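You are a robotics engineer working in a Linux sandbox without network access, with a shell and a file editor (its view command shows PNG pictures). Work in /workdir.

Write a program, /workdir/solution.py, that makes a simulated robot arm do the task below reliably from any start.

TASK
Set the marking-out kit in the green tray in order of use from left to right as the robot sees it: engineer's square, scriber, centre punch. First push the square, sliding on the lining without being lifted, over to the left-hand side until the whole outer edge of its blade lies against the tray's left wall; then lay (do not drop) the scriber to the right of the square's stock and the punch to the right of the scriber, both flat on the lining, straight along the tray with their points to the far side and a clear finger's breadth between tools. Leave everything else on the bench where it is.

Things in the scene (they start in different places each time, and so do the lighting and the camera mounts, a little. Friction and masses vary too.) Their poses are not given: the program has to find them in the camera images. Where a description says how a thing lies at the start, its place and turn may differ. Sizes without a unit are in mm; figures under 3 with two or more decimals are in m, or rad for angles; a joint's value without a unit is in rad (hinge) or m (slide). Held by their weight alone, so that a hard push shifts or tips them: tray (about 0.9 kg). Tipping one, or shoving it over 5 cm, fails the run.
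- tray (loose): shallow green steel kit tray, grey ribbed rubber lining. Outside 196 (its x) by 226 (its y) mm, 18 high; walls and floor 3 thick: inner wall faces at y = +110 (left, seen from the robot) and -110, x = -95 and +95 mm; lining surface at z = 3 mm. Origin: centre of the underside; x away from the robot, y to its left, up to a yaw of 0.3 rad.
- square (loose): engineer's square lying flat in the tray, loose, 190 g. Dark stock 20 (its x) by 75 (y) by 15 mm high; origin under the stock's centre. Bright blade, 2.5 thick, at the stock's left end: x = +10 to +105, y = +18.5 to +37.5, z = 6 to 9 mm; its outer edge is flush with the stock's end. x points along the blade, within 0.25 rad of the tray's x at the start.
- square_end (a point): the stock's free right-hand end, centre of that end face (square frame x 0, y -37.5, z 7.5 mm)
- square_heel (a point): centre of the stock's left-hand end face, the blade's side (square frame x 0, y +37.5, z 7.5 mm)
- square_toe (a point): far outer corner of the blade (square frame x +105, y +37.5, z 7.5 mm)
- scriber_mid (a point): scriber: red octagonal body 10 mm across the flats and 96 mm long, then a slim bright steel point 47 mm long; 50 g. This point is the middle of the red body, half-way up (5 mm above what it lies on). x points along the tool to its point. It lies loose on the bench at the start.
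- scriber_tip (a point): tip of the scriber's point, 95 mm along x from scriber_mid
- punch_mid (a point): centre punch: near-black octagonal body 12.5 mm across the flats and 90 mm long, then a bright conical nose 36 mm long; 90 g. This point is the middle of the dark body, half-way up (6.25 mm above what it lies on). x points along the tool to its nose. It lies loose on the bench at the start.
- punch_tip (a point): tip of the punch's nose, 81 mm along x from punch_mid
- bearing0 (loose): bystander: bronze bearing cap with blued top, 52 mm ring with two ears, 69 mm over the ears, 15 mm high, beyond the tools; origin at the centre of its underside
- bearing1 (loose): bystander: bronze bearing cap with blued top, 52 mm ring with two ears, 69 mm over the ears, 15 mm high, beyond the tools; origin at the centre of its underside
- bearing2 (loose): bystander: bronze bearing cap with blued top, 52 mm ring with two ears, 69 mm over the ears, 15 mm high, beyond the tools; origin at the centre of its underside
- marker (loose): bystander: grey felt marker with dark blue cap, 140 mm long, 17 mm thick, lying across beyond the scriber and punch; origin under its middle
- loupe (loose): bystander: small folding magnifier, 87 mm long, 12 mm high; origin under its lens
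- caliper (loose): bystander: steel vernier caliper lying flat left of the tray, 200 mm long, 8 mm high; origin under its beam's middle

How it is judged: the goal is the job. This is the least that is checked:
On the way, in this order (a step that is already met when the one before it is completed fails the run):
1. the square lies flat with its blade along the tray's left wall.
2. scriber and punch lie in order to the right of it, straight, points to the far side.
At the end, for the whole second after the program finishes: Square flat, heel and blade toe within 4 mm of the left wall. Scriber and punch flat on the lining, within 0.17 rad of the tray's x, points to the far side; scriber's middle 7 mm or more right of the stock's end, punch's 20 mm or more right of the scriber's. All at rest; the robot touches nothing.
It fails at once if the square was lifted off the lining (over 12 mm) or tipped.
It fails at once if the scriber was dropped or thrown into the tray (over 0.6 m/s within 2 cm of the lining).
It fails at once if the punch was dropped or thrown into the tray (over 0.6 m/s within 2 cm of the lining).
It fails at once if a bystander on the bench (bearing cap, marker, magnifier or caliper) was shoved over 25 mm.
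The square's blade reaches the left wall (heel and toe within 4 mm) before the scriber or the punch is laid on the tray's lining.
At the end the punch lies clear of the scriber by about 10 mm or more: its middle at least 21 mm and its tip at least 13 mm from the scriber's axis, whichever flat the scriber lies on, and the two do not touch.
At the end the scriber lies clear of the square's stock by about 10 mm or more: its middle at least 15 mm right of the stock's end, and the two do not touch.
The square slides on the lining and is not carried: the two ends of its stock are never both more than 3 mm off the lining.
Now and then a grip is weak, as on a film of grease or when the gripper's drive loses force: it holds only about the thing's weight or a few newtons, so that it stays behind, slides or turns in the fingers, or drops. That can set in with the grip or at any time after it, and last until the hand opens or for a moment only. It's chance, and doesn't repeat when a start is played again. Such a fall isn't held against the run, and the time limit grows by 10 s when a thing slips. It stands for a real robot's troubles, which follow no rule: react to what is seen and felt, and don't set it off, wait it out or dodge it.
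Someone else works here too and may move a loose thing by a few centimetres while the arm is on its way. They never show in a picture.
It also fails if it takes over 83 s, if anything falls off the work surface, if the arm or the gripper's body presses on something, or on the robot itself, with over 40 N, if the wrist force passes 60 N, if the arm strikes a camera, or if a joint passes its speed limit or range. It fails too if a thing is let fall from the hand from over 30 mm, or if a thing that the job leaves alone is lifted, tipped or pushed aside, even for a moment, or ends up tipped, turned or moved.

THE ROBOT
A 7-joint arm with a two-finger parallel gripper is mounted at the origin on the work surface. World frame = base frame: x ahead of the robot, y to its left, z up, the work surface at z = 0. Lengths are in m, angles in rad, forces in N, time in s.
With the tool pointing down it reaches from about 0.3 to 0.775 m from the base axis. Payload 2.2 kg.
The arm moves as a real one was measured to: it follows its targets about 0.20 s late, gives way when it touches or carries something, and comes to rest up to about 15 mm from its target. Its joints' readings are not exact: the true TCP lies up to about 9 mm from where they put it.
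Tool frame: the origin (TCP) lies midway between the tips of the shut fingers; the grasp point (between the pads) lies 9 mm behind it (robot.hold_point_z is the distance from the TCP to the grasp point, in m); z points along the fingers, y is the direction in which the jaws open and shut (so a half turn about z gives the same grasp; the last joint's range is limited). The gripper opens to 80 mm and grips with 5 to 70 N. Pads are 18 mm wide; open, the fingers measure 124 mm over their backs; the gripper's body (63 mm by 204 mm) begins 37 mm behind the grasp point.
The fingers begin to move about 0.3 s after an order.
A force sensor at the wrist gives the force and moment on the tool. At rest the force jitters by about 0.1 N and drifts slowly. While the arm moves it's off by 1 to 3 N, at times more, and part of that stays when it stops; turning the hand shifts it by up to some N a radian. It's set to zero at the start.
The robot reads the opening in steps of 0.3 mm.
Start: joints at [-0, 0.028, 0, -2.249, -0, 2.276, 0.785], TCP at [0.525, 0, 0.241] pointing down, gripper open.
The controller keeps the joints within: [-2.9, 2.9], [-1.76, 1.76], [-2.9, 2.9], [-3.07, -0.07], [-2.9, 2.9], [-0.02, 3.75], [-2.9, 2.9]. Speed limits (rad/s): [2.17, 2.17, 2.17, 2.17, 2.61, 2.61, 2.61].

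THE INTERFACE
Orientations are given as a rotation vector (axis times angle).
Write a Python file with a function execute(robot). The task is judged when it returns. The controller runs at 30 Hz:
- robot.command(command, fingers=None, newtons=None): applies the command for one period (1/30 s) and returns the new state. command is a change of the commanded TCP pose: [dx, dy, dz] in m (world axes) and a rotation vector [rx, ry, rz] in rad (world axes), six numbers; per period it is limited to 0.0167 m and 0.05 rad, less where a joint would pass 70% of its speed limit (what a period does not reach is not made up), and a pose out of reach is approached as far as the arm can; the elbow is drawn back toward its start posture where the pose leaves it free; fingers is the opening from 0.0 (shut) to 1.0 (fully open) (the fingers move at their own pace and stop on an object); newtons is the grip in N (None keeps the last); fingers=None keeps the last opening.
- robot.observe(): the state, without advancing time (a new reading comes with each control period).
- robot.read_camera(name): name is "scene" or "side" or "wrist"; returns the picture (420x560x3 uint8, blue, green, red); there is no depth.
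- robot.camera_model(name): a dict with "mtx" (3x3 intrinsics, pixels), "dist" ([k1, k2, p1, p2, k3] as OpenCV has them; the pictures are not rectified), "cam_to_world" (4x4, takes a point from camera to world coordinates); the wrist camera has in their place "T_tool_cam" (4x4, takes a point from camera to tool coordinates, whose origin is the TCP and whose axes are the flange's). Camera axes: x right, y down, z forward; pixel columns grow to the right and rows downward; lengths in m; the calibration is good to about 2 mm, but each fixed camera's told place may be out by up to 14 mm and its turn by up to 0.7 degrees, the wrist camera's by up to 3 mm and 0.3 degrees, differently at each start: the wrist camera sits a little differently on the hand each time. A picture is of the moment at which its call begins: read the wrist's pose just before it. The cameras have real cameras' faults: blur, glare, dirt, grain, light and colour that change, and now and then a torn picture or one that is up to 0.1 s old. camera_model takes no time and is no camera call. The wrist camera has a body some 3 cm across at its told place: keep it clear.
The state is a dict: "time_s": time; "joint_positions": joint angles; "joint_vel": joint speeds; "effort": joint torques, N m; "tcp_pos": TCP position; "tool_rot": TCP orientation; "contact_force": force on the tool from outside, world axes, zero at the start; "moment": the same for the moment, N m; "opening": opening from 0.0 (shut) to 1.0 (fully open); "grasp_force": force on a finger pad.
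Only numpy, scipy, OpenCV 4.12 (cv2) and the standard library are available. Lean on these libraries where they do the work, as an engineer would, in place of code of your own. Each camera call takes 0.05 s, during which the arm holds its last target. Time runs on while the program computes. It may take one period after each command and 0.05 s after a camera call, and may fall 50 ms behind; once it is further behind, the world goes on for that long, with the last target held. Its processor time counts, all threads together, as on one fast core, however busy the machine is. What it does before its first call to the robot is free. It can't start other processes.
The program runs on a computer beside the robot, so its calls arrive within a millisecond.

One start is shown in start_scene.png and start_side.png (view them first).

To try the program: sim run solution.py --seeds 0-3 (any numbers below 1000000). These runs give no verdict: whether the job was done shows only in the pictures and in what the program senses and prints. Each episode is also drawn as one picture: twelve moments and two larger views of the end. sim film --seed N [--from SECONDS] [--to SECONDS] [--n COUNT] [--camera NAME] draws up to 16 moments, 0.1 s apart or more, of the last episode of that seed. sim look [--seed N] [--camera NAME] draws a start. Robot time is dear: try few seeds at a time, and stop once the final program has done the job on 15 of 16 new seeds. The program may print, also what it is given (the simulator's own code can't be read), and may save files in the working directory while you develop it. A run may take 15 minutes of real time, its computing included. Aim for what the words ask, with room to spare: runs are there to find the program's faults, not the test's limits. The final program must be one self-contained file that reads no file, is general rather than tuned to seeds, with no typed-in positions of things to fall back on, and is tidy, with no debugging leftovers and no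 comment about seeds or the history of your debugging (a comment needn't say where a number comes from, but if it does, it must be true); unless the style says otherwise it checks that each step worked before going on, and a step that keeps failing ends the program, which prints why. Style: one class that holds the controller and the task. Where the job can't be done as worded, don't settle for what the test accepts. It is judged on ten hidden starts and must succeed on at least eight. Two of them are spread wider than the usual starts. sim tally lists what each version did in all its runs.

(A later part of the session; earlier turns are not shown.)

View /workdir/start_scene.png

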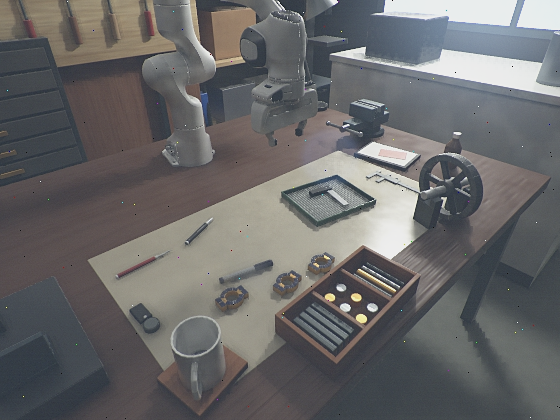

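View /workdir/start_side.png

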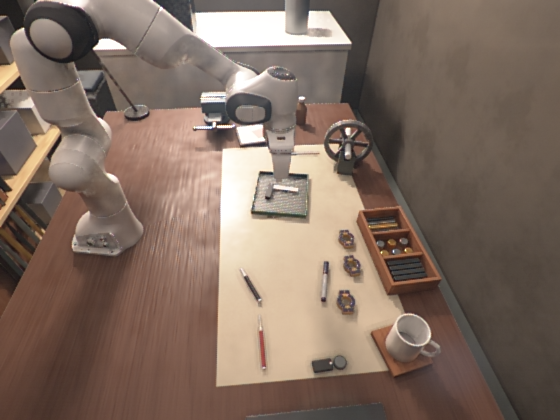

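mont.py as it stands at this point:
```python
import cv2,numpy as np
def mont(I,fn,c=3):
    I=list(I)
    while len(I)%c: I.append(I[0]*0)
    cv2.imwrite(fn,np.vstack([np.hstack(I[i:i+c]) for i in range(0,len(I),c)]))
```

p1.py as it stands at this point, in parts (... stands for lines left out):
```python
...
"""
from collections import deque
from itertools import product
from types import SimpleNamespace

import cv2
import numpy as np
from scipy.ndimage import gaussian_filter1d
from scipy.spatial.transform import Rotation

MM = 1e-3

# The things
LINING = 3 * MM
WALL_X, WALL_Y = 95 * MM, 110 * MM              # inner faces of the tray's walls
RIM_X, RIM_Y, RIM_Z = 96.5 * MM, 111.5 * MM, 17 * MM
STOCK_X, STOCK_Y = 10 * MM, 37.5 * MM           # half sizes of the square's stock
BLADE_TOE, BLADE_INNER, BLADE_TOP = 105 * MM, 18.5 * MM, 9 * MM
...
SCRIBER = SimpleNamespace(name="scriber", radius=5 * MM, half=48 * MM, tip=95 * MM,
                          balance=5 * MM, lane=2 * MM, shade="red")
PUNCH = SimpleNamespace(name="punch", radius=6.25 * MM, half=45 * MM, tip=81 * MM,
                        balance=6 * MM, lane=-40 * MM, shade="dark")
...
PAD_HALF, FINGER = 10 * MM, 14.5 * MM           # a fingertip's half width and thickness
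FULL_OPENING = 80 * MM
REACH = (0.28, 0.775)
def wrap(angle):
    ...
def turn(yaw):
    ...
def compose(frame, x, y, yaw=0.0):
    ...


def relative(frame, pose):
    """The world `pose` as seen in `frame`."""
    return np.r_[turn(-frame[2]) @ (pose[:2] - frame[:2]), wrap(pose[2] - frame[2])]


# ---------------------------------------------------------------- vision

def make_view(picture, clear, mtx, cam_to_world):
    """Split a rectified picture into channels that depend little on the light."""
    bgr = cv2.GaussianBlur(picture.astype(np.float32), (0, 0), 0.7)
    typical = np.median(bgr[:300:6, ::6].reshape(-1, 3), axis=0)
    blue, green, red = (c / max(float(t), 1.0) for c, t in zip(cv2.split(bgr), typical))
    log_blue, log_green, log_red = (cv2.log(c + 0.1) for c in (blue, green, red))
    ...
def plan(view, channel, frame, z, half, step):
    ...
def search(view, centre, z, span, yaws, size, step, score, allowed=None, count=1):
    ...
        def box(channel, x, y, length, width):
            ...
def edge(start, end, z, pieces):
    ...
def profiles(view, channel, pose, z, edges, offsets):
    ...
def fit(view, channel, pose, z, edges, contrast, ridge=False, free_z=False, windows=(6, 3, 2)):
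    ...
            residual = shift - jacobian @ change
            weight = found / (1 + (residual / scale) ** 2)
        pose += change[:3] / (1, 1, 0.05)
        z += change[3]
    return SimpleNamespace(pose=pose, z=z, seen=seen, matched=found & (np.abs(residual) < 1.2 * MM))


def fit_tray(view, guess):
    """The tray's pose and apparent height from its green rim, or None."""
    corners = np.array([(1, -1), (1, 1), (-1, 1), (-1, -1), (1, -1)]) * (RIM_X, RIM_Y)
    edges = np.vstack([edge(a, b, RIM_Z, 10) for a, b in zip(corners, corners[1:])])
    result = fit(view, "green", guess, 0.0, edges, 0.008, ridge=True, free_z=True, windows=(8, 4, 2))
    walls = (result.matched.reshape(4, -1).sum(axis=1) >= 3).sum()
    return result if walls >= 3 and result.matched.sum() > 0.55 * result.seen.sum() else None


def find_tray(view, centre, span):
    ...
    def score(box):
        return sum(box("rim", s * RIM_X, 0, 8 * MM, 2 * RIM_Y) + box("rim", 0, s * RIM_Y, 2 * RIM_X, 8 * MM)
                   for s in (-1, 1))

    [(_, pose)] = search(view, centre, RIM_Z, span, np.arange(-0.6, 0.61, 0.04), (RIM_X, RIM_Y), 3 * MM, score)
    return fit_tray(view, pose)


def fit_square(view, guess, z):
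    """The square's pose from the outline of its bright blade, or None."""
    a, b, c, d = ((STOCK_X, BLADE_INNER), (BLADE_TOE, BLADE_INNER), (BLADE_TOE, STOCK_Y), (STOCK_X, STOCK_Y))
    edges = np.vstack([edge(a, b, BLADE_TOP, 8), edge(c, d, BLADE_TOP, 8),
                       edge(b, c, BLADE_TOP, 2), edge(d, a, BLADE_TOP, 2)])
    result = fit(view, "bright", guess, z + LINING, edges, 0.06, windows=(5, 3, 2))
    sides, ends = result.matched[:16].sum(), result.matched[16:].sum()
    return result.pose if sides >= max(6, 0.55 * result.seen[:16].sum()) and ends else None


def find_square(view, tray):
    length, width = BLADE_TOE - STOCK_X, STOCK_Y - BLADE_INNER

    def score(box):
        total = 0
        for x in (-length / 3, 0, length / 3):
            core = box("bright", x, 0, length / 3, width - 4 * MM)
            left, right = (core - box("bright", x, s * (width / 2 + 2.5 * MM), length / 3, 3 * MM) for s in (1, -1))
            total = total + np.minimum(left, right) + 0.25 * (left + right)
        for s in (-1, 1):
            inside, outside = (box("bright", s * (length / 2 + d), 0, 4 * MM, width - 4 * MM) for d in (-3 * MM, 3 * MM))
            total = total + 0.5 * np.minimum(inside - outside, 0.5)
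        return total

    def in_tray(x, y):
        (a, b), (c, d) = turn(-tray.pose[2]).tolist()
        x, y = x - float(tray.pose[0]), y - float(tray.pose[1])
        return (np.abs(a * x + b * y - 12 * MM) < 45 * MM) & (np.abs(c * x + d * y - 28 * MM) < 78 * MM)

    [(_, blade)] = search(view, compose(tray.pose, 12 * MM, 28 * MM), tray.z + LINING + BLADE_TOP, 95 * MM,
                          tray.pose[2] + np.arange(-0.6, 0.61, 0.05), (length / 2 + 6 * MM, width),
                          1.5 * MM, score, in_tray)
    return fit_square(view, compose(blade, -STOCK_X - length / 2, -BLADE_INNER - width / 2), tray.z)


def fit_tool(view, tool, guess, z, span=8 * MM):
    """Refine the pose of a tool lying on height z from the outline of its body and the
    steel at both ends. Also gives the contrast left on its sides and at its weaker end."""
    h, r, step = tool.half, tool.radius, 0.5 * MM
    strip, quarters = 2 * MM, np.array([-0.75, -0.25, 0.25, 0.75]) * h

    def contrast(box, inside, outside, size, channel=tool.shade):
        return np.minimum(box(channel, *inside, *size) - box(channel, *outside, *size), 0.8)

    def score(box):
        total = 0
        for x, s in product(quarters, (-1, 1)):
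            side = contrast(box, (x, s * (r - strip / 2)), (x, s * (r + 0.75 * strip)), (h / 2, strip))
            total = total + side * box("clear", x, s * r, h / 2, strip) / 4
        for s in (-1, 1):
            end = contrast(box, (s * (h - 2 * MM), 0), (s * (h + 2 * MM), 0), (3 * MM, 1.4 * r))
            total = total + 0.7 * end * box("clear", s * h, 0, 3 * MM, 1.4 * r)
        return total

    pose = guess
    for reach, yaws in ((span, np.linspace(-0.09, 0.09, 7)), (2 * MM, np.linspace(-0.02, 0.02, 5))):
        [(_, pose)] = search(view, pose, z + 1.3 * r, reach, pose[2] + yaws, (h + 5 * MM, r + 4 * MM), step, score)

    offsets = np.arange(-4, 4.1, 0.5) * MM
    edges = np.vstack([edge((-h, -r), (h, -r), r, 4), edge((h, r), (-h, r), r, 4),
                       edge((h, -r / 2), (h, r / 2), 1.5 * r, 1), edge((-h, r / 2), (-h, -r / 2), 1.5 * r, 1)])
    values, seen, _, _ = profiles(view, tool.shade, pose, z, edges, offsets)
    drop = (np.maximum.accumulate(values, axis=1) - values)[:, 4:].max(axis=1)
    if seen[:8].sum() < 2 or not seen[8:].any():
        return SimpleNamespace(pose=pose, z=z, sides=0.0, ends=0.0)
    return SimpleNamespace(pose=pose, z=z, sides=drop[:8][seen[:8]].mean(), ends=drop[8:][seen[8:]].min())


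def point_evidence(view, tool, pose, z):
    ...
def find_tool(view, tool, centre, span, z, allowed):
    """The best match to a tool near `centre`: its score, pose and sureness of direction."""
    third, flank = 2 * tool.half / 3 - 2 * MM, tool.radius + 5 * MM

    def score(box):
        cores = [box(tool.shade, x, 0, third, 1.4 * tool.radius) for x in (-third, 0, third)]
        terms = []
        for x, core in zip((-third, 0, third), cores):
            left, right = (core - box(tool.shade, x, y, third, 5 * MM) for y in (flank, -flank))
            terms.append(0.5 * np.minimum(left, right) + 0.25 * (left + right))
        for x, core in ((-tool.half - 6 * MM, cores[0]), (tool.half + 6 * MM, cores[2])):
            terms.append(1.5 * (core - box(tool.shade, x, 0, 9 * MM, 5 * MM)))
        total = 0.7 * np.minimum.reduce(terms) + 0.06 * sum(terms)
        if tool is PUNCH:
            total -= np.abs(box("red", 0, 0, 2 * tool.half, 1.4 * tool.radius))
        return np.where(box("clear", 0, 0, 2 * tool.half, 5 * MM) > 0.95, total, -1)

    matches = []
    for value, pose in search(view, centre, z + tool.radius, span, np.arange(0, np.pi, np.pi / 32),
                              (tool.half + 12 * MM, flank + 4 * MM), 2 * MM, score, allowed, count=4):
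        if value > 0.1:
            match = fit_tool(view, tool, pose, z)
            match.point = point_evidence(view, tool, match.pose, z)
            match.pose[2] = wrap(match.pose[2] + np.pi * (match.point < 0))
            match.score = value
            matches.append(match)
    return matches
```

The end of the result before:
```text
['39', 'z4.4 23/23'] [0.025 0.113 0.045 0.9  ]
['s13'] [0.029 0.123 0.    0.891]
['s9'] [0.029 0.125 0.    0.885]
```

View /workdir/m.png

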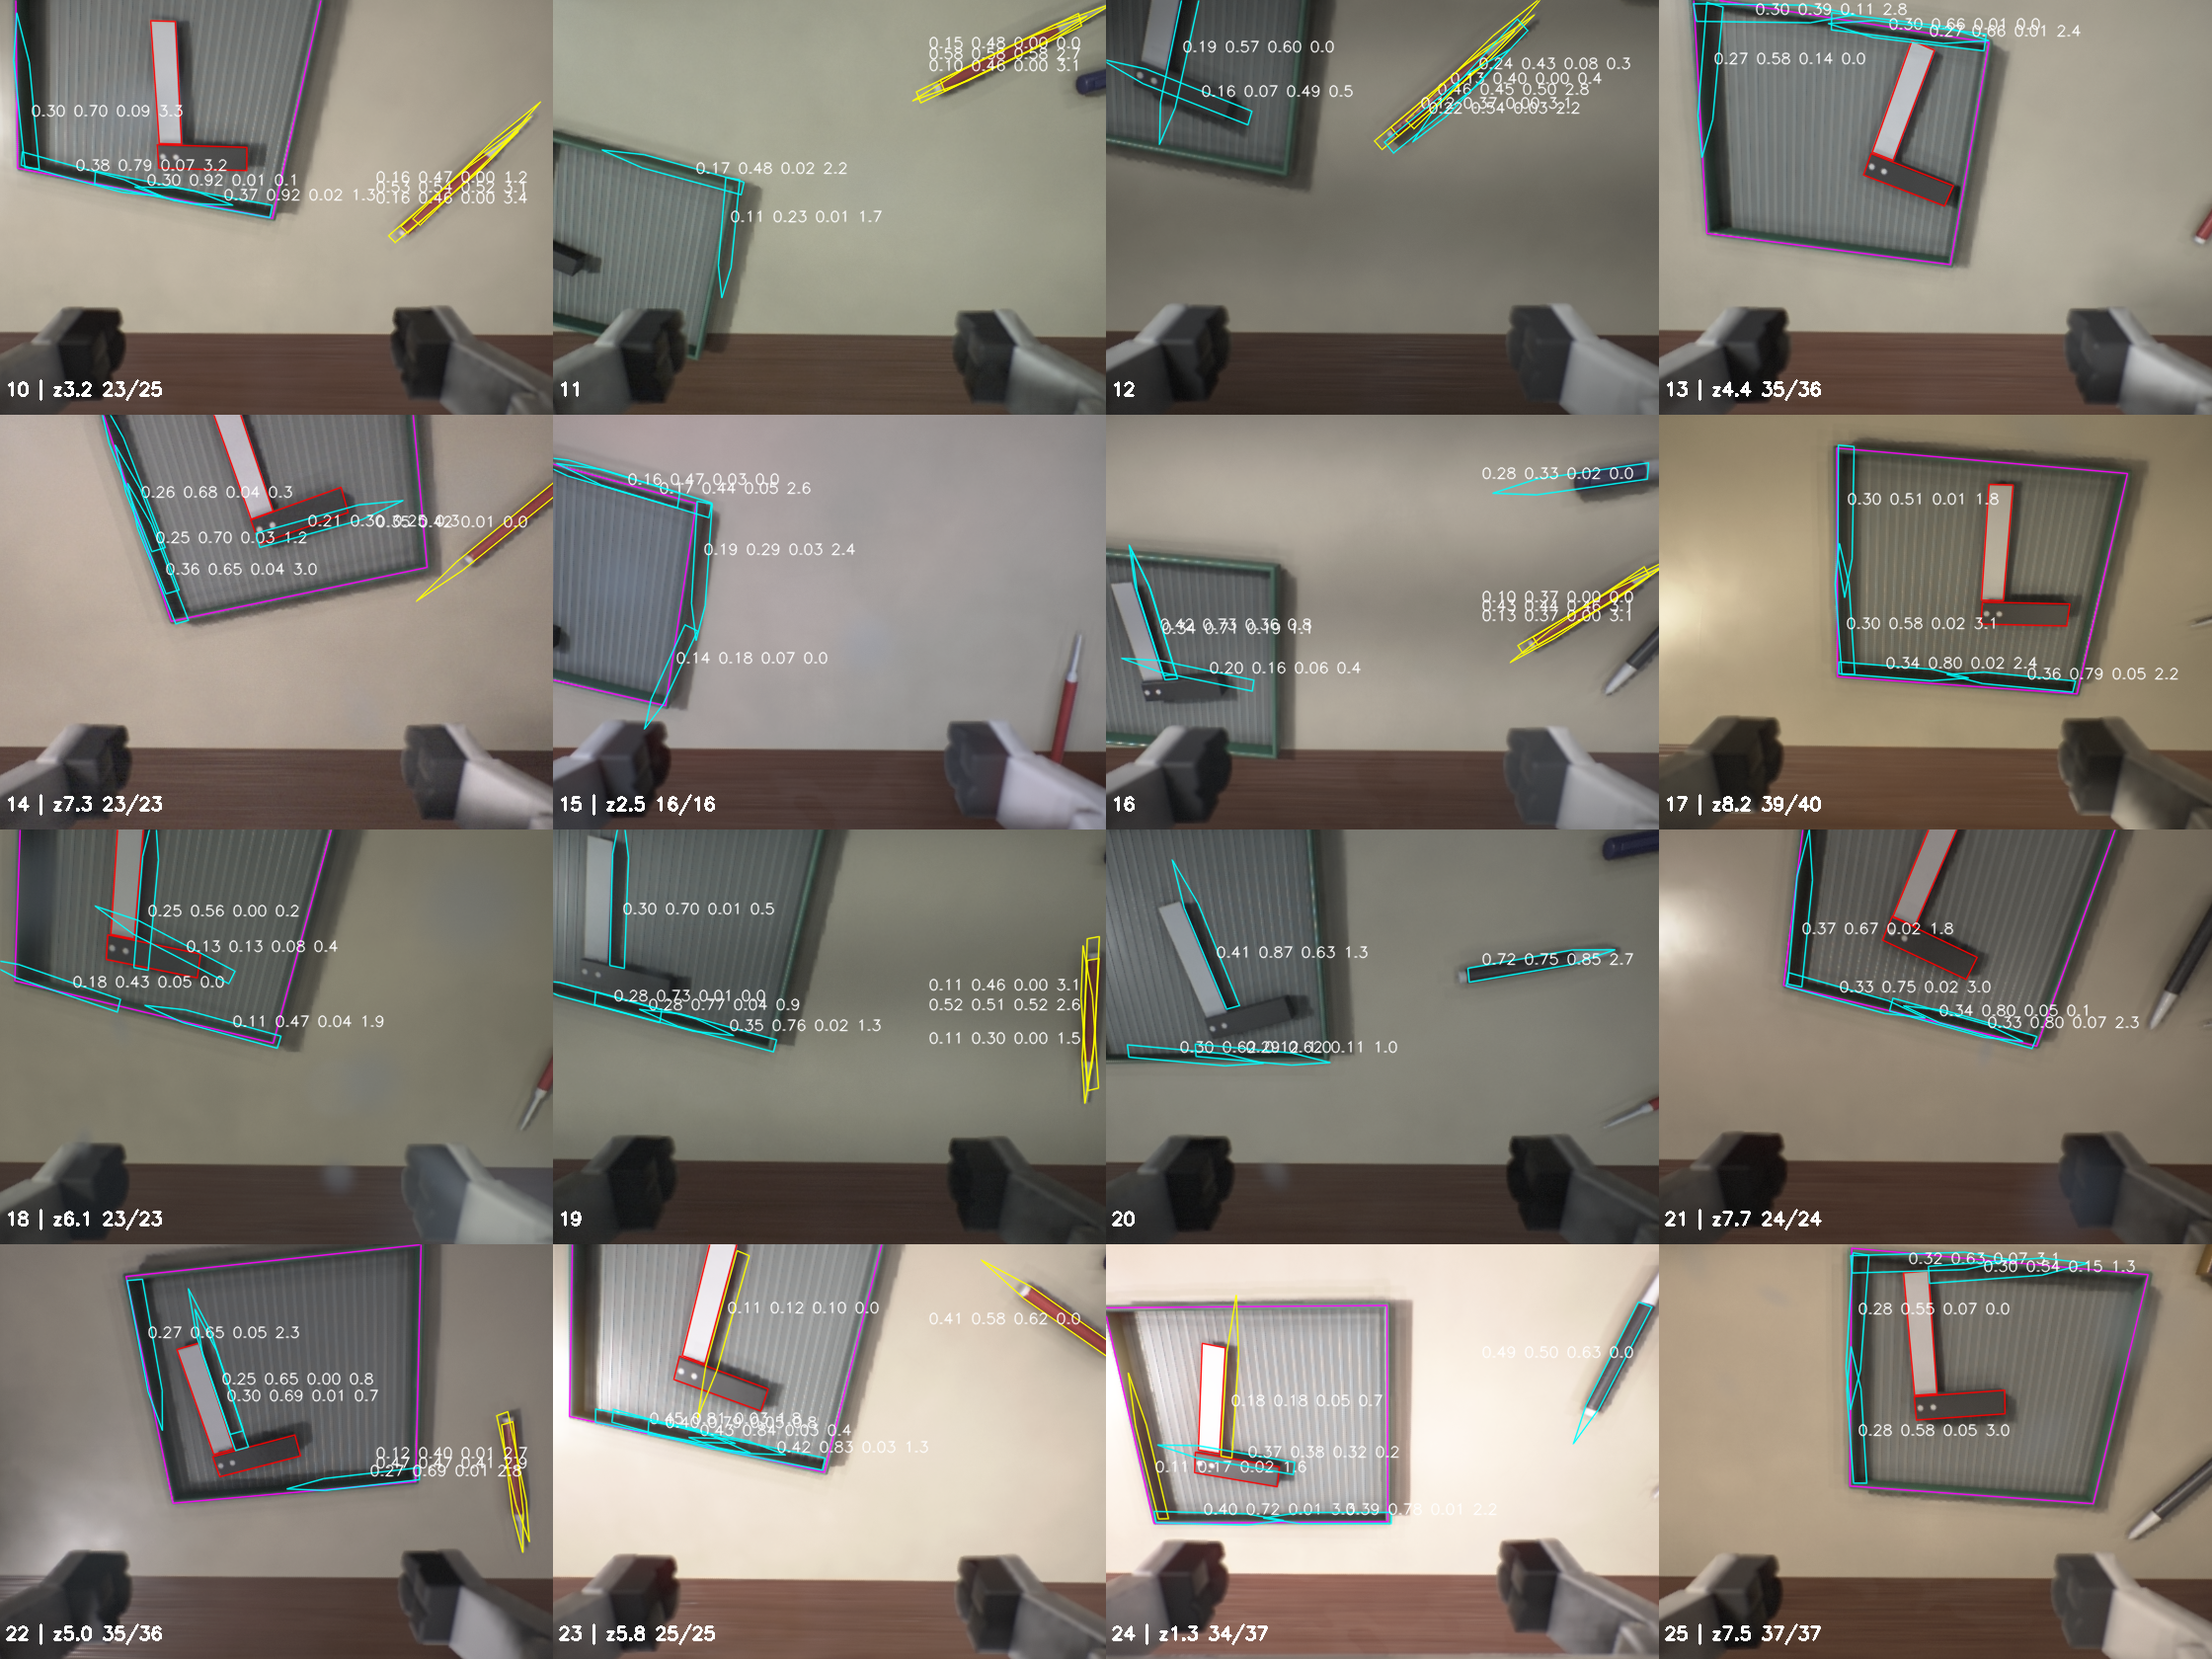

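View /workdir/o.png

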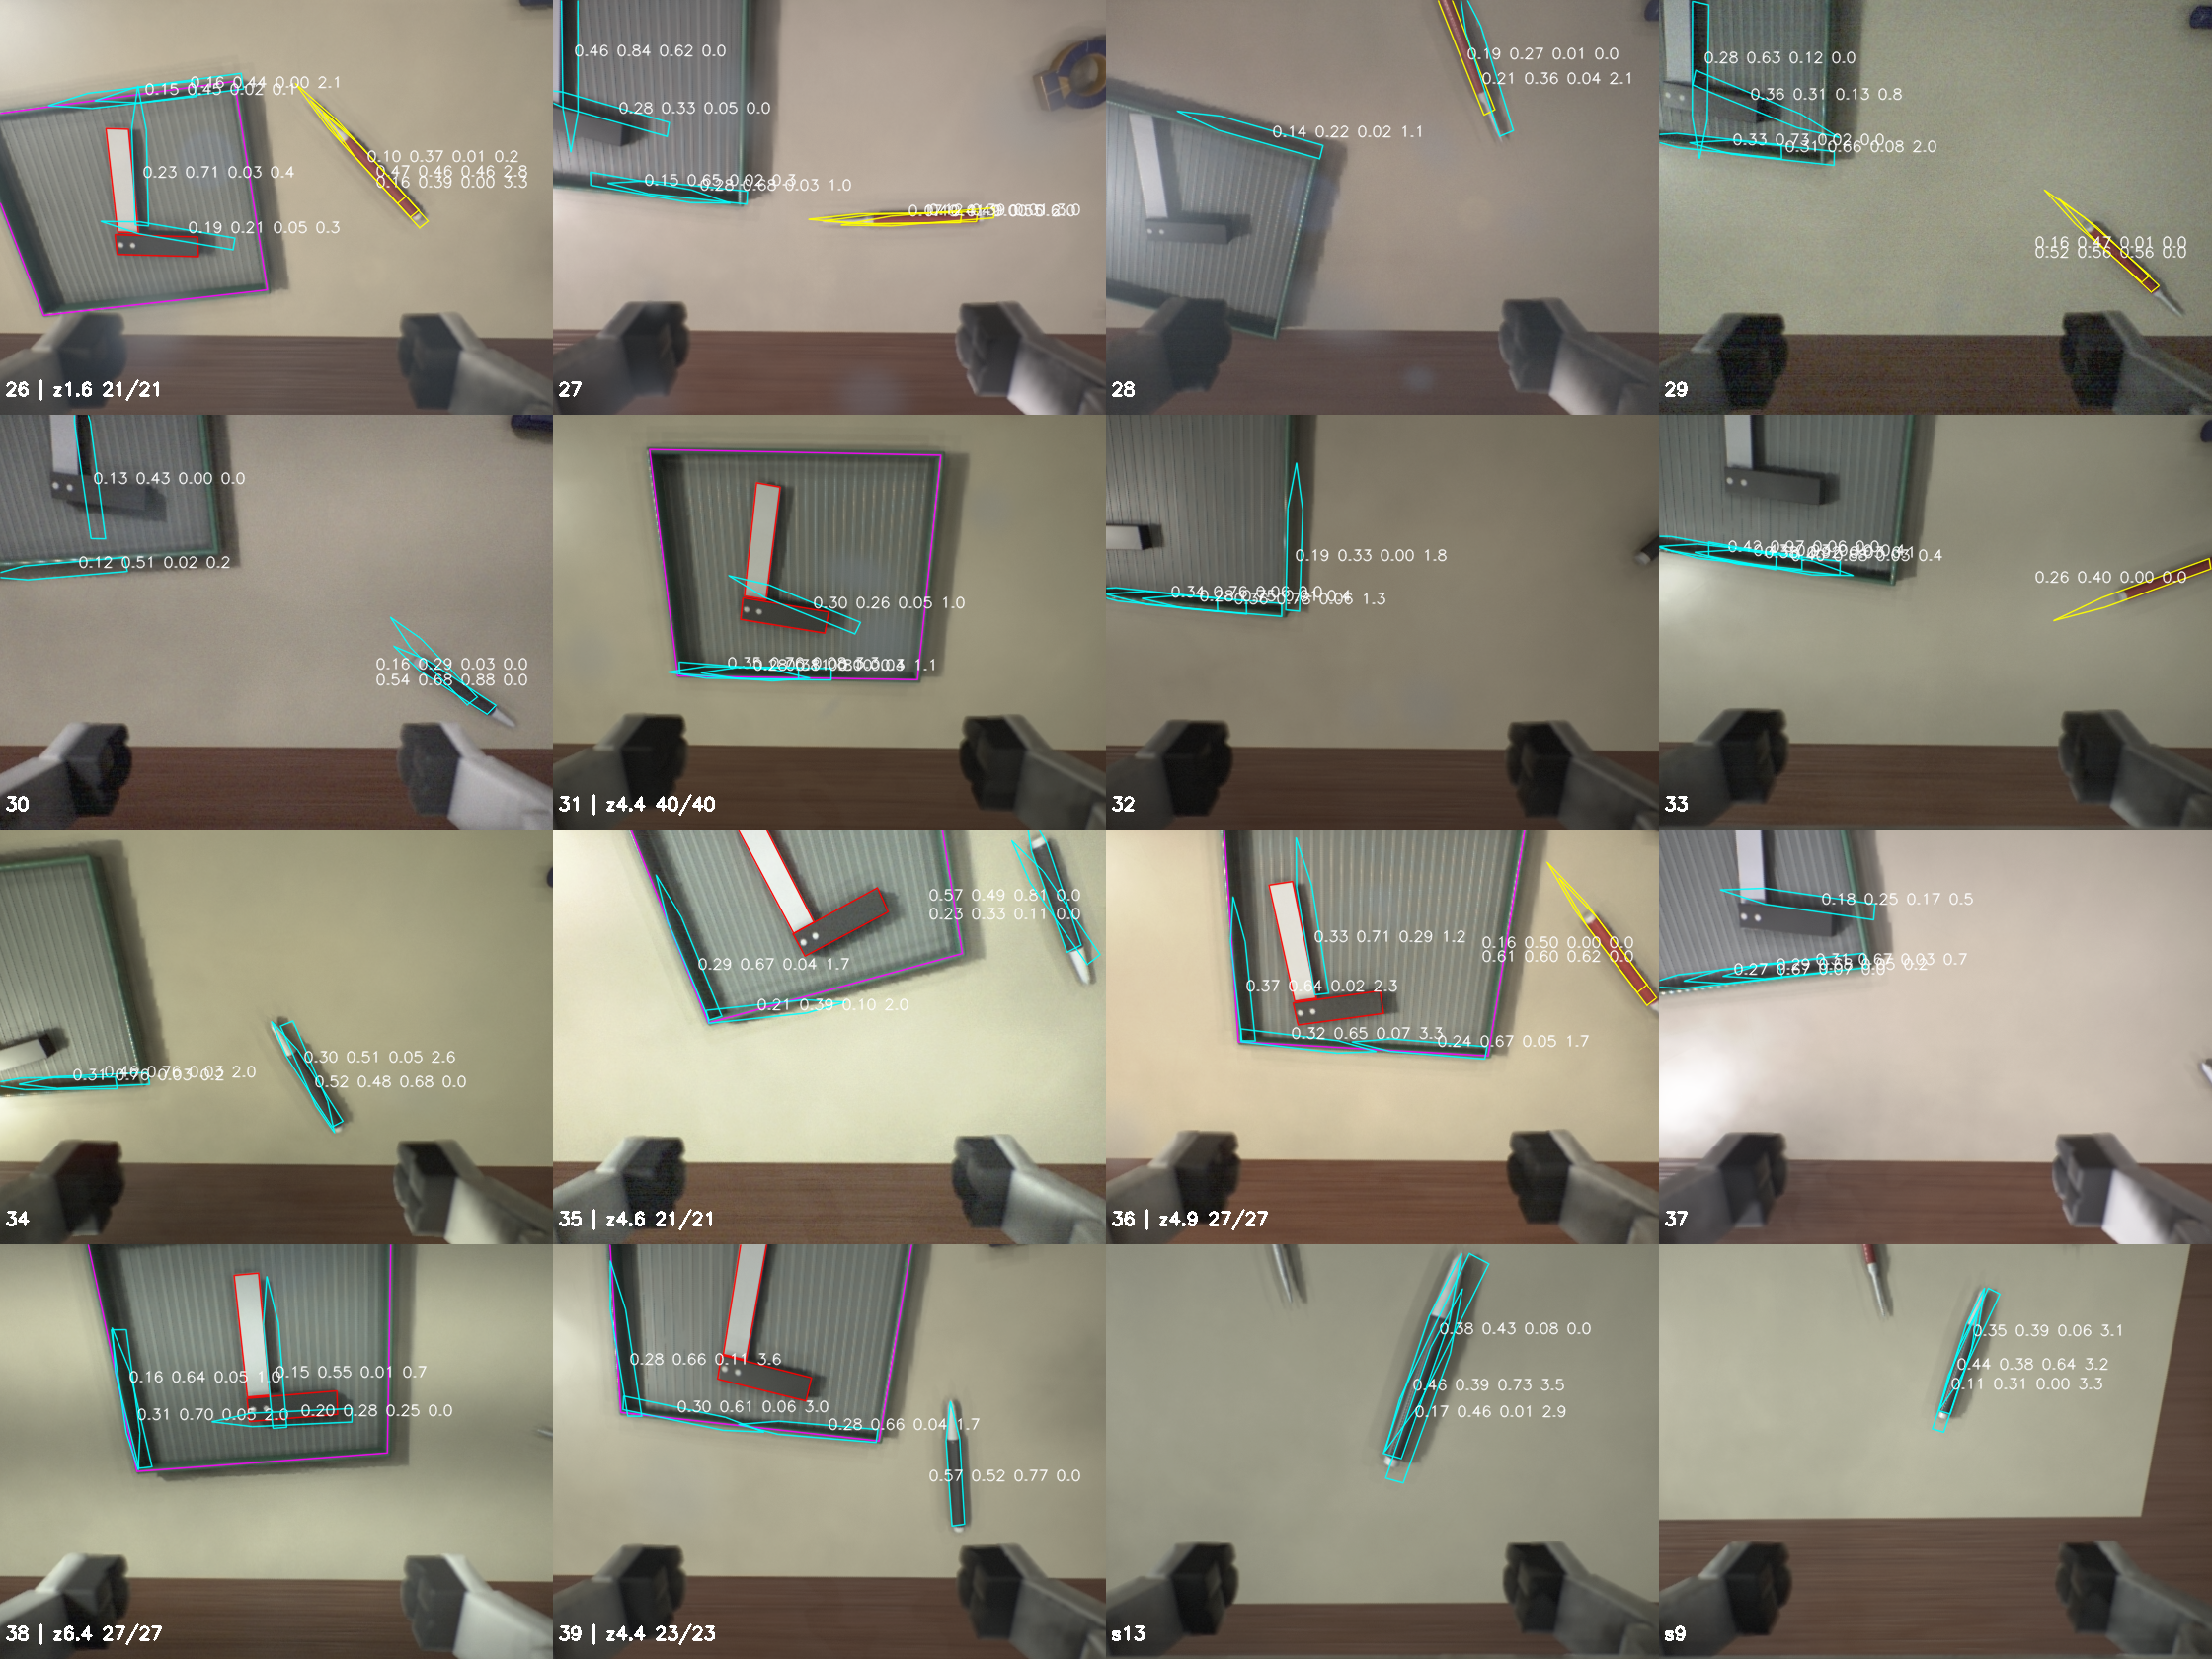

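```bash
cd /workdir; python3 - <<'E'
s=open('p1.py').read()
s=s.replace("0.7 * np.minimum.reduce(terms) + 0.06 * sum(terms)","0.85 * np.minimum.reduce(terms) + 0.03 * sum(terms)")
i=s.index('    matches = []\n')
s=s[:i]+'''    matches = [fit_tool(view, tool, pose, z) for value, pose in
               search(view, centre, z + tool.radius, span, np.arange(0, np.pi, np.pi / 32),
                      (tool.half + 12 * MM, flank + 4 * MM), 2 * MM, score, allowed, count=3) if value > 0.08]
    best = max(filter(None, matches), key=lambda match: match.contrast, default=None)
    if best is not None:
        evidence = point_evidence(view, tool, best.pose, z)
        best.pose[2] = wrap(best.pose[2] + np.pi * (evidence < 0))
        best.sure = abs(evidence)
    return best


def clutter(view, pose, z, inner, outer):
    """For places along a tool, how much lies where the fingertips would come down,
    between `inner` and `outer` from its axis: (places, amounts)."""
    half = (60, round(outer / MM))
    beside = np.abs(np.arange(-half[1], half[1] + 1)) * MM >= inner
    unlike = 0
    for channel in ("bright", "red", "blue"):
        patch = cv2.GaussianBlur(plan(view, channel, pose, z + 5 * MM, half, MM), (0, 0), 1.5)
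        unlike = unlike + np.abs(patch - np.median(patch[15:-15], axis=0))
    unlike = np.clip(unlike - 0.2, 0, 0.3) * plan(view, "clear", pose, z + 5 * MM, half, MM)
    amounts = np.convolve(unlike[:, beside].mean(axis=1), np.ones(27) / 27, "same")
    return np.arange(-30, 31) * MM, amounts[30:-30]
'''
s=s.replace('''    if seen[:8].sum() < 2 or not seen[8:].any():
        return SimpleNamespace(pose=pose, z=z, sides=0.0, ends=0.0)
    return SimpleNamespace(pose=pose, z=z, sides=drop[:8][seen[:8]].mean(), ends=drop[8:][seen[8:]].min())
''','''    if seen[:8].sum() < 2 or not seen[8:].any():
        return None
    sides, ends = drop[:8][seen[:8]].mean(), drop[8:][seen[8:]].min()
    return SimpleNamespace(pose=pose, z=z, contrast=ends + sides / 2) if min(sides, ends) > 0.18 else None
''').replace("steel at both ends. Also gives the contrast left on its sides and at its weaker end.","steel at both ends; None if its sides or one of its ends do not show.")
s=s.replace('''"""The best match to a tool near `centre`: its score, pose and sureness of direction."""''','''"""The best match to a tool near `centre` (pose, sureness of its direction), or None."""''')
s=s.replace('''# ---------------------------------------------------------------- vision
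''','''def within(frame, x, y, x_range, y_range):
    """Whether the world points (x, y) lie in a rectangle given in `frame`."""
    (a, b), (c, d) = turn(-frame[2]).tolist()
    x, y = x - float(frame[0]), y - float(frame[1])
    u, v = a * x + b * y, c * x + d * y
    return (x_range[0] < u) & (u < x_range[1]) & (y_range[0] < v) & (v < y_range[1])


def wall_gaps(tray, square):
    """Distances of the square's heel and toe from the tray's left wall."""
    return np.array([WALL_Y - relative(tray, compose(square, x, STOCK_Y))[1] for x in (0, BLADE_TOE)])


# ---------------------------------------------------------------- vision
''')
i=s.index("        (a, b), (c, d) = turn(-tray.pose[2])");j=s.index("    [(_, blade)]")
s=s[:i]+"        return within(tray.pose, x, y, (-33 * MM, 57 * MM), (-50 * MM, 106 * MM))\n\n"+s[j:]
open('p1.py','w').write(s)
E
cat > p2.py <<'E'


# ---------------------------------------------------------------- controller and task

class KitSetter:
    """Moves the arm and does the job. The hand's pose is (x, y, z, tilt x, tilt y, yaw)."""

    PERIOD, LAG = 1 / 30, 0.2
    SPEED, TURN_SPEED = 0.35, 1.25
    GRIP, SOFT_GRIP = 35.0, 6.0
    TOUCH_FORCE = 2.5
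    SLACK = 6 * MM              # between each pad and a tool, going down around it
    TIP_CLEARANCE = 1.5 * MM    # of the fingertips over the surface while gripping
    TRAVEL_Z = 0.055
    ATTEMPTS = 5
    # Hand positions from which the camera covers the left and the right of the bench
    LEFT_VIEWS = ((0.56, 0.15, 0.37), (0.62, 0.02, 0.37), (0.48, 0.28, 0.37), (0.45, 0.05, 0.37))
    RIGHT_VIEWS = ((0.56, -0.24, 0.37), (0.44, -0.30, 0.33), (0.62, -0.10, 0.33), (0.46, -0.05, 0.33),
                   (0.58, -0.38, 0.30))

    def __init__(self, robot):
        self.robot = robot
        self.camera = robot.camera_model("wrist")
        self.rectify = cv2.initUndistortRectifyMap(self.camera["mtx"], self.camera["dist"], None,
                                                   self.camera["mtx"], (560, 420), cv2.CV_16SC2)
        self.state = robot.observe()
        self.goal = np.zeros(6)
        self.goal = self.measured()
        self.sent = self.goal.copy()
        self.trim = np.zeros(6)
        self.history = deque([(self.state["time_s"], self.sent)], maxlen=12)
        self.opening, self.newtons = FULL_OPENING, self.GRIP
        self.bench_z = 0.0          # the bench's height as the joints' readings have it
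        self.lining_z = None        # the same for the lining, once it has been touched
        self.tray = self.square = None
        self.tools = {}             # where each tool was last seen

    # ------------------------------------------------------------ control

    def measured(self):
        axes = Rotation.from_rotvec(self.state["tool_rot"]).as_matrix()
        yaw = self.goal[5] + wrap(np.arctan2(axes[1, 0], axes[0, 0]) - self.goal[5])
        return np.r_[self.state["tcp_pos"], axes[1, 2], -axes[0, 2], yaw]

    def hand(self):
        return self.measured()[[0, 1, 5]]

    def gap(self):
        return self.state["opening"] * FULL_OPENING

    def step(self, goal=None, learn=1.0):
        """One control period. The trim learns how far the arm stays behind its delayed
        target and makes up for it; `learn` (per axis) is 0 where it leans on something."""
        goal = self.goal if goal is None else goal
        speed = np.abs(goal - self.goal) / self.PERIOD
        self.goal = goal
        target = goal + self.trim
        after, before = (Rotation.from_rotvec([p[3], p[4], 0]) * Rotation.from_rotvec([0, 0, p[5]])
                         for p in (target, self.sent))
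        self.state = self.robot.command(np.r_[(target - self.sent)[:3], (after * before.inv()).as_rotvec()],
                                        fingers=self.opening / FULL_OPENING, newtons=self.newtons)
        self.sent = target
        now = self.state["time_s"]
        self.history.append((now, target))
        times, targets = zip(*self.history)
        due = np.array([np.interp(now - self.LAG, times, axis) for axis in np.transpose(targets)])
        rate = 0.16 * learn / (1 + (speed / (0.1, 0.1, 0.1, 0.4, 0.4, 0.4)) ** 2)
        self.trim += rate * (due - self.measured() - self.trim)
        limit = np.array([0.025, 0.025, 0.025, 0.1, 0.1, 0.3])
        self.trim = np.clip(self.trim, -limit, limit)

    def wait(self, seconds, learn=1.0):
        for _ in range(round(seconds / self.PERIOD)):
            self.step(learn=learn)

    def settle(self, tolerance=1.5 * MM, timeout=1.2):
        """Wait until the hand is close to its goal and nearly still."""
        for _ in range(round(timeout / self.PERIOD)):
            before = self.measured()
            self.step()
            scale = (1, 1, 1, 0.1, 0.1, 0.1)
            error, motion = (np.abs((self.measured() - p) * scale).max() for p in (self.goal, before))
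            if error < tolerance and motion < 0.12 * tolerance:
                return

    def move(self, *waypoints, speed=SPEED, abort=None):
        """Go smoothly through waypoints (pose, z); False if `abort()` stopped the move."""
        path = [self.goal]
        for pose, z in waypoints:
            point = np.array([pose[0], pose[1], z, 0, 0, pose[2]])
            change = point - path[-1]
            seconds = max(np.linalg.norm(change[:3]) / speed, abs(change[5]) / self.TURN_SPEED)
            path.extend(np.linspace(path[-1], point, int(seconds / self.PERIOD) + 2)[1:])
        window = np.hanning(13)[1:-1]
        padded = np.pad(path, ((len(window) - 1,) * 2, (0, 0)), mode="edge")
        for goal in convolve1d(padded, window / window.sum(), axis=0, mode="nearest")[6:-5]:
            self.step(goal)
            if abort is not None and abort():
                return False
        return True

    def here(self):
        return self.goal[[0, 1, 5]]

    def fly(self, pose, z):
        """Move to a pose, rising clear of everything on the bench first."""
        rise = [(self.here(), self.bench_z + 0.08)] if self.goal[2] < self.bench_z + 0.05 else []
        self.move(*rise, (pose, z))

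    def creep(self, direction, distance, speed, force, zero):
        """Go along a direction until something pushes back with `force`; True if it did."""
        direction = np.r_[direction, 0, 0, 0]
        start, felt = self.measured(), 0
        for count in range(round((distance / speed + 1.0) / self.PERIOD)):
            resistance = (zero - self.state["contact_force"]) @ direction[:3]
            felt = felt + 1 if resistance > force else 0
            if felt >= 2 or resistance > 2 * force:
                return True
            if (self.measured() - start) @ direction > distance:
                break
            self.step(self.goal + direction * speed * self.PERIOD * min(1, (count + 1) / 4),
                      learn=1 - np.abs(direction))
        return False

    def resting_force(self):
        samples = []
        for _ in range(3):
            self.step()
            samples.append(self.state["contact_force"])
        return np.mean(samples, axis=0)

    def touch_down(self, lowest, force=TOUCH_FORCE):
        """Lower the hand until it meets something, and stop there; the height, or None."""
        zero = self.resting_force()
        touched = self.creep((0, 0, -1), self.measured()[2] - lowest, 0.025, force, zero)
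        height = self.measured()[2]
        self.goal = np.r_[self.goal[:2], height, self.goal[3:]]
        return height if touched else None

    def hover_at(self, z):
        """Take the hand off what it has just touched and hold it at height z."""
        self.goal = np.r_[self.goal[:2], z, self.goal[3:]]
        self.wait(0.3, learn=np.array([1, 1, 0, 1, 1, 1]))
        self.settle(0.8 * MM, 0.7)

    def reachable_yaw(self, pose):
        """The pose's yaw as the last joint can take it, or None."""
        bearing = np.arctan2(pose[1], pose[0])
        last_joint = wrap(np.pi / 4 + bearing - pose[2])
        return np.pi / 4 + bearing - last_joint if abs(last_joint) < 2.7 else None

    # ------------------------------------------------------------ looking

    def look(self):
        """A wrist picture, with the fingers and the picture's border masked."""
        self.state = self.robot.observe()
        tool_to_world = np.eye(4)
        tool_to_world[:3, :3] = Rotation.from_rotvec(self.state["tool_rot"]).as_matrix()
        tool_to_world[:3, 3] = self.state["tcp_pos"]
        picture = cv2.remap(self.robot.read_camera("wrist"), *self.rectify, cv2.INTER_LINEAR)
        clear = np.zeros(picture.shape[:2], np.float32)
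        clear[4:-14, 5:-5] = 1
        to_pixels = self.camera["mtx"] @ np.linalg.inv(self.camera["T_tool_cam"])[:3]
        for side in (-1, 1):
            corners = np.array([(x, side * (self.gap() / 2 + y), z, 1) for z, back in
                                ((2 * MM, 18 * MM), (-18 * MM, 19 * MM), (-45 * MM, 32 * MM))
                                for x, y in product((-13 * MM, 13 * MM), (-2.5 * MM, back))]) @ to_pixels.T
            cv2.fillConvexPoly(clear, cv2.convexHull(np.int32(corners[:, :2] / corners[:, 2:])), 0)
        return make_view(picture, clear, self.camera["mtx"], tool_to_world @ self.camera["T_tool_cam"])

    def see(self, find, tries=2):
        """What `find` makes of a picture; takes another if it makes nothing of the first."""
        for _ in range(tries):
            result = find(self.look())
            if result is not None:
                return result
            self.wait(0.1)
        return None

    def locate_tray(self):
        for x, y, z in self.LEFT_VIEWS:
            self.fly((x, y, 0.0), z)
            self.settle(6 * MM)
            self.tray = self.see(lambda view: find_tray(view, (x - 0.02, y), 0.22))
            if self.tray is not None:
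                return
        raise RuntimeError("the tray is nowhere to be seen")

    def tray_and_square(self, view):
        """Update the tray and the square from a picture; the picture if both are in it."""
        tray = fit_tray(view, self.tray.pose, self.tray.z) or find_tray(view, self.tray.pose, 0.08)
        if tray is None:
            return None
        self.tray = tray
        square = find_square(view, tray)
        if square is None:
            return None
        self.square = square
        return view

    def inspect_tray(self):
        """Look into the tray from above; returns the picture."""
        for x, y, z in ((-0.005, 0.03, 0.2), (0.02, 0.0, 0.27), (-0.02, 0.07, 0.24)):
            self.fly(compose(self.tray.pose, x, y), z)
            self.settle(3 * MM)
            view = self.see(self.tray_and_square)
            if view is not None:
                return view
        raise RuntimeError("the tray and the square cannot be made out")

    def spot_tool(self, view, tool, centre, span):
        """Search a picture for a tool, and remember where it is."""
        def allowed(x, y):
            reach = np.hypot(x, y)
            mask = (REACH[0] < reach) & (reach < REACH[1])
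            if tool is PUNCH:   # the square's stock and its blade's shadow are dark bars too
                mask &= ~within(self.square, x, y, (-0.02, 0.115), (-0.005, 0.05))
                mask &= ~within(self.square, x, y, (-0.025, 0.025), (-0.05, 0.05))
            return mask

        inside = within(self.tray.pose, *centre[:2], (-WALL_X, WALL_X), (-WALL_Y, WALL_Y))
        match = find_tool(view, tool, centre, span, self.tray.z + LINING if inside else self.bench_z, allowed)
        if match is not None:
            self.tools[tool.name] = match.pose
        return match

    def survey(self, tool):
        """Search the bench from high up for a tool."""
        for x, y, z in self.RIGHT_VIEWS + self.LEFT_VIEWS[:1]:
            self.fly((x, y, 0.0), z)
            self.settle(6 * MM)
            view, centre = self.look(), np.array([x - 0.03, y])
            for each in (SCRIBER, PUNCH):
                if each.name not in self.tools:
                    self.spot_tool(view, each, centre, 0.24)
            if tool.name in self.tools:
                return
        raise RuntimeError(f"the {tool.name} is nowhere to be seen")

    # ------------------------------------------------------------ the square

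    def square_is_home(self, tolerance=2.5 * MM):
        return wall_gaps(self.tray.pose, self.square).max() < tolerance

    def push_square(self):
        """Push with the shut fingers in the square's inner corner: they press on the blade
        between heel and toe, and the stock, lying against them, keeps it from swinging."""
        corner = np.array([STOCK_X + PAD_HALF, BLADE_INNER - FINGER])
        entry = corner + (6 * MM, -8 * MM)
        self.opening = 0.0
        lining = self.tray.z + LINING
        self.fly(compose(self.square, *entry), lining + 0.05)
        self.settle(3 * MM)
        self.square = self.see(lambda view: fit_square(view, self.square, self.tray.z))
        if self.square is None:
            return
        self.move((compose(self.square, *entry), lining + 0.02), speed=0.15)
        self.settle()
        height = self.touch_down(lining - 0.012)
        if height is None or height > lining + 6 * MM:
            return
        self.lining_z = height
        self.bench_z = height - LINING
        z = height + 2.5 * MM
        self.hover_at(z)

        start = compose(self.square, corner[0] - 1 * MM, corner[1])
        x, y, _ = relative(self.tray.pose, start)
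        x = np.clip(x, -WALL_X + STOCK_X + corner[0] + 8 * MM, WALL_X - BLADE_TOE + corner[0] - 8 * MM)
        home = WALL_Y - STOCK_Y + corner[1]
        route = [compose(self.square, corner[0] - 1 * MM, entry[1] + 3 * MM), start]
        if y < home - 12 * MM:
            route += [compose(self.tray.pose, x, (y + home - 12 * MM) / 2), compose(self.tray.pose, x, home - 12 * MM)]
        zero = self.resting_force()
        self.move(*((pose, z) for pose in route), speed=0.05,
                  abort=lambda: np.linalg.norm(self.state["contact_force"] - zero) > 12)
        left = np.r_[turn(self.tray.pose[2])[:, 1], 0]
        remaining = home - relative(self.tray.pose, self.hand())[1]
        self.creep(left, remaining + 5 * MM, 0.015, 5.0, zero)
        self.goal = np.r_[self.measured()[:2], self.goal[2:]]
        self.move((compose(self.here(), 3 * MM, -5 * MM), z), speed=0.05)

    # ------------------------------------------------------------ the scriber and the punch

    def place_for(self, tool):
        return compose(self.tray.pose, -(tool.tip - tool.half - 4 * MM) / 2, tool.lane)

    def is_placed(self, view, tool):
        """Whether the picture shows the tool in its lane, straight and point away."""
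        match = self.spot_tool(view, tool, self.place_for(tool), 0.05)
        if match is None:
            return False
        x, y, yaw = relative(self.place_for(tool), match.pose)
        return abs(x) < 18 * MM and abs(y) < 9 * MM and abs(yaw) < 0.1

    def hand_over(self, pose, x):
        """Hand pose at x along a tool, the camera on its point's side if the wrist allows."""
        spot = compose(pose, x, 0)
        yaw = self.reachable_yaw(spot)
        if yaw is None:
            yaw = self.reachable_yaw(spot + (0, 0, np.pi))
        return np.r_[spot[:2], yaw]

    def approach(self, tool):
        """Bring the hand above a tool and in line with it; the match and its picture."""
        for _ in range(3):
            if tool.name not in self.tools:
                self.survey(tool)
            expected = self.tools.pop(tool.name)
            self.fly(self.hand_over(expected, tool.balance), self.bench_z + 0.13)
            self.settle(4 * MM)
            for span in (0.03, 0.09):
                view = self.look()
                match = self.spot_tool(view, tool, expected, span)
                if match is not None:
                    break
            else:
                continue
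            x, y, yaw = relative(expected, match.pose)
            if match.sure > 0.4 and np.hypot(x, y) < 0.025 and abs(yaw) < 0.3:
                return match, view
        return None, None

    def holding(self, tool):
        return 1.3 * tool.radius < self.gap() < 2.8 * tool.radius

    def pick(self, tool):
        """Grip a tool across its body; the tool's pose in the hand, or None."""
        self.opening, self.newtons = 2 * (tool.radius + self.SLACK), self.GRIP
        match, view = self.approach(tool)
        if match is None:
            return None
        places, amounts = clutter(view, match.pose, match.z, self.opening / 2 - 2 * MM,
                                  self.opening / 2 + FINGER + 3 * MM)
        along = places[np.argmin(amounts + 0.3 * np.abs(places - tool.balance))]
        grasp = self.hand_over(match.pose, along)
        in_hand = relative(grasp, match.pose)

        self.move((grasp, match.z + 0.04), speed=0.25)
        self.settle(2.5 * MM)
        match = self.see(lambda view: fit_tool(view, tool, match.pose, match.z))
        if match is None:
            return None
        grasp = np.r_[compose(match.pose, along, 0)[:2], grasp[2] + wrap(match.pose[2] - in_hand[2] - grasp[2])]
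        self.move((grasp, match.z + 0.02), speed=0.15)
        self.settle()
        height = self.touch_down(match.z - 0.015)
        if height is None or height > match.z + 8 * MM:
            return None
        self.opening = 0.0
        self.hover_at(height + self.TIP_CLEARANCE)
        for _ in range(45):
            before = self.gap()
            self.step()
            if self.state["grasp_force"] > 0.5 * self.GRIP and abs(self.gap() - before) < 0.1 * MM:
                break
        self.wait(0.1)
        if self.holding(tool):
            return in_hand
        self.release(tool)
        return None

    def release(self, tool):
        self.opening = 2 * (tool.radius + self.SLACK)
        for _ in range(36):
            self.step(learn=np.array([1, 1, 0, 1, 1, 1]))
            if abs(self.gap() - self.opening) < 2 * MM:
                break

    def hand_for(self, tool, in_hand):
        """Hand pose that puts the held tool in its place."""
        pose = compose(self.place_for(tool), *relative(in_hand, np.zeros(3)))
        return np.r_[pose[:2], np.pi / 2 + wrap(pose[2] - np.pi / 2)]

    def lay(self, tool, in_hand):
        """Carry the gripped tool to the tray and lay it down; False if it was lost."""
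        def lost():
            return not self.holding(tool)

        above = self.hand_for(tool, in_hand)
        lookout = np.r_[compose(above, 0.03, 0)[:2], above[2]]
        if not self.move((self.here(), self.bench_z + self.TRAVEL_Z), (lookout, self.bench_z + 0.1), abort=lost):
            return False
        self.settle(4 * MM)
        view = self.look()
        self.tray_and_square(view)
        expected = compose(self.hand(), *in_hand)
        match = fit_tool(view, tool, expected, self.measured()[2] - self.TIP_CLEARANCE)
        if match is not None:
            in_hand = relative(self.hand(), match.pose)
            in_hand[1] = 0.0
        if lost() or not self.move((self.hand_for(tool, in_hand), self.lining_z + 0.016), speed=0.2, abort=lost):
            return False
        self.settle()
        resting = self.lining_z + self.TIP_CLEARANCE
        height = self.touch_down(resting - 8 * MM)
        if height is not None and height > resting + 3 * MM:
            # One end touched first: let the tool swing level between the pads.
            self.newtons = self.SOFT_GRIP
            self.wait(0.4, learn=0)
            self.touch_down(resting, force=5.0)
        self.wait(0.1, learn=0)
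        self.release(tool)
        return True

    def fetch(self, tool):
        in_hand = self.pick(tool)
        if in_hand is None:
            print(f"No grip on the {tool.name}.")
            return False
        if self.lay(tool, in_hand):
            self.tools[tool.name] = self.place_for(tool)
            return True
        print(f"The {tool.name} slipped from the fingers.")
        self.opening = 2 * (tool.radius + self.SLACK)
        self.tools.pop(tool.name, None)
        self.move((self.here(), self.bench_z + 0.24))
        self.settle(6 * MM)
        self.spot_tool(self.look(), tool, self.hand(), 0.16)
        return False

    # ------------------------------------------------------------ the job

    def run(self):
        """Look into the tray, do the first thing that is not yet right, and look again."""
        self.opening = 0.0
        self.locate_tray()
        tries = dict(square=0, scriber=0, punch=0)

        def count(name):
            tries[name] += 1
            if tries[name] > self.ATTEMPTS:
                raise RuntimeError(f"the {name} is not in its place after {self.ATTEMPTS} attempts")

        while True:
            view = self.inspect_tray()
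            if self.lining_z is None or not self.square_is_home():
                count("square")
                self.push_square()
                continue
            tool = next((each for each in (SCRIBER, PUNCH) if not self.is_placed(view, each)), None)
            if tool is None:
                return
            count(tool.name)
            while not self.fetch(tool):
                count(tool.name)


def execute(robot):
    cv2.setNumThreads(1)
    try:
        KitSetter(robot).run()
        print("The kit is set out.")
    except RuntimeError as reason:
        print(f"Stopped: {reason}.")
E
sed -i 's/from scipy.ndimage import gaussian_filter1d/from scipy.ndimage import convolve1d, gaussian_filter1d/; s/def fit_tray(view, guess):/def fit_tray(view, guess, z=0.0):/; s/fit(view, "green", guess, 0.0,/fit(view, "green", guess, z,/' p1.py
cat > dev.py <<'E'


# ======== development wrapper
import pickle, os, functools, traceback
LOG=dict(steps=[],shots=[],ev=[]); _K=[None]
def _f(v):
    if isinstance(v,SimpleNamespace):
        if hasattr(v,'channels'): return 'view'
        if hasattr(v,'lane'): return v.name
        return '{'+' '.join(f'{k}={_f(x.sum() if k in ("seen","matched") else x)}' for k,x in vars(v).items())+'}'
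    if isinstance(v,np.ndarray): return str(np.round(v,4).tolist()) if v.size<8 else '..'
    if isinstance(v,(float,np.floating)): return f'{v:.4f}'
    if isinstance(v,tuple): return '('+','.join(map(_f,v))+')'
    return '' if callable(v) else str(v)
def _ev(name,a,r):
    t=_K[0].state['time_s']; LOG['ev'].append((t,name,len(LOG['shots'])-1,f"{t:6.2f} #{len(LOG['shots'])-1} {name} {' '.join(_f(x) for x in a if isinstance(x,SimpleNamespace) and hasattr(x,'lane'))} -> {_f(r)}",
      pickle.loads(pickle.dumps((r,[x for x in a if not callable(x) and not hasattr(x,'channels')]))) if name in ('fit_tray','fit_square','fit_tool','find_tool') else None))
def _w(fn,meth):
    def g(*a,**k):
        r=fn(*a,**k); _ev(fn.__name__,a[1:] if meth else a,r); return r
    return g
for _n in ('fit_tray','fit_square','fit_tool','find_tool','wall_gaps'): globals()[_n]=_w(globals()[_n],0)
for _n in ('touch_down','creep','push_square','pick','lay','is_placed','survey','release'): setattr(KitSetter,_n,_w(getattr(KitSetter,_n),1))
_mv=make_view
def make_view(picture,clear,mtx,c2w):
    LOG['shots'].append((picture,clear.astype('u1'),mtx,c2w,_K[0].state)); return _mv(picture,clear,mtx,c2w)
_st=KitSetter.step
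def _step(self,*a,**k):
    _st(self,*a,**k); s=self.state
    LOG['steps'].append(np.r_[s['time_s'],self.goal,self.measured(),self.trim,s['contact_force'],self.gap(),s['grasp_force'],s['joint_positions'][6]])
KitSetter.step=_step
_in=KitSetter.__init__
def _init(self,r): _K[0]=self; _in(self,r); LOG['cam']=self.camera
KitSetter.__init__=_init
_ex=execute
def execute(robot):
    try: _ex(robot)
    except Exception: traceback.print_exc(); print(traceback.format_exc())
    finally:
        import time
        fn=f'data/r{time.time_ns()//10**8%10**7}.pkl'; pickle.dump(LOG,open(fn,'wb')); print(fn)
E
cat > show.py <<'E'
import sys,pickle
from mont import *
exec(open('p1.py').read())
def draw(u,v,pose,pts,z,col):
    P=np.array([[*compose(pose,*p)[:2],z,1] for p in pts])@v.projection.T
    cv2.polylines(u,[np.int32(P[:,:2]/P[:,2:]*16)],True,col,1,cv2.LINE_AA,4)
def rect(a,b,c,d): return [(a,c),(b,c),(b,d),(a,d)]
def pics(L):
    O=[]
    for k,(im,cl,K,T,s) in enumerate(L['shots']):
        v=make_view(im,cl.astype('f4'),K,T); u=im.copy()
        cv2.drawContours(u,cv2.findContours(cl,cv2.RETR_LIST,2)[0],-1,(200,120,0))
        for t,n,i,txt,d in L['ev']:
            if i!=k or d is None or d[0] is None: continue
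            r,a=d
            if n=='fit_tray': draw(u,v,r.pose,rect(-RIM_X,RIM_X,-RIM_Y,RIM_Y),RIM_Z+r.z,(255,0,255))
            elif n=='fit_square': z=a[1];draw(u,v,r,rect(.01,.105,.0185,.0375),.012+z,(0,0,255));draw(u,v,r,rect(-.01,.01,-.0375,.0375),.018+z,(0,0,255))
            else:
                tl=a[0];q=tl.radius;h=tl.half
                draw(u,v,r.pose,[(-h,-q),(h,-q),(tl.tip if n=='find_tool' else h,0),(h,q),(-h,q)],r.z+q*1.3,(0,255,255) if tl.name=='scriber' else (255,255,0))
        cv2.putText(u,f"#{k} {s['time_s']:.1f}",(5,410),0,.7,(255,255,255),2); O.append(u)
    return O
if __name__=='__main__':
    L=pickle.load(open(sys.argv[1],'rb'))
    for e in L['ev']: print(e[3])
    O=pics(L)
    if len(sys.argv)>2: O=O[int(sys.argv[2]):int(sys.argv[3])]
    mont(O,'m.png',4)
E
cat > b.sh <<'E'
cat p1.py p2.py > solution.py; cat solution.py dev.py > trial.py
E
sh b.sh; sim run trial.py --seeds 13
```

```text
seed 13: ran (30.87 s, 0.05 s of it while the program computed)
  peaks (forces smoothed over 0.04 s; joint_speed as a share of its limit): {'wrist_N': 17.64, 'joint_speed': 0.39}; upsets: ['scriber was moved 32 mm at 3.7 s']
  printed:
    Stopped: the tray and the square cannot be made out.
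    data/r2169278.pkl
seed 13 drawn, picture: /workdir/pics/film_2_13.png
1 run
```

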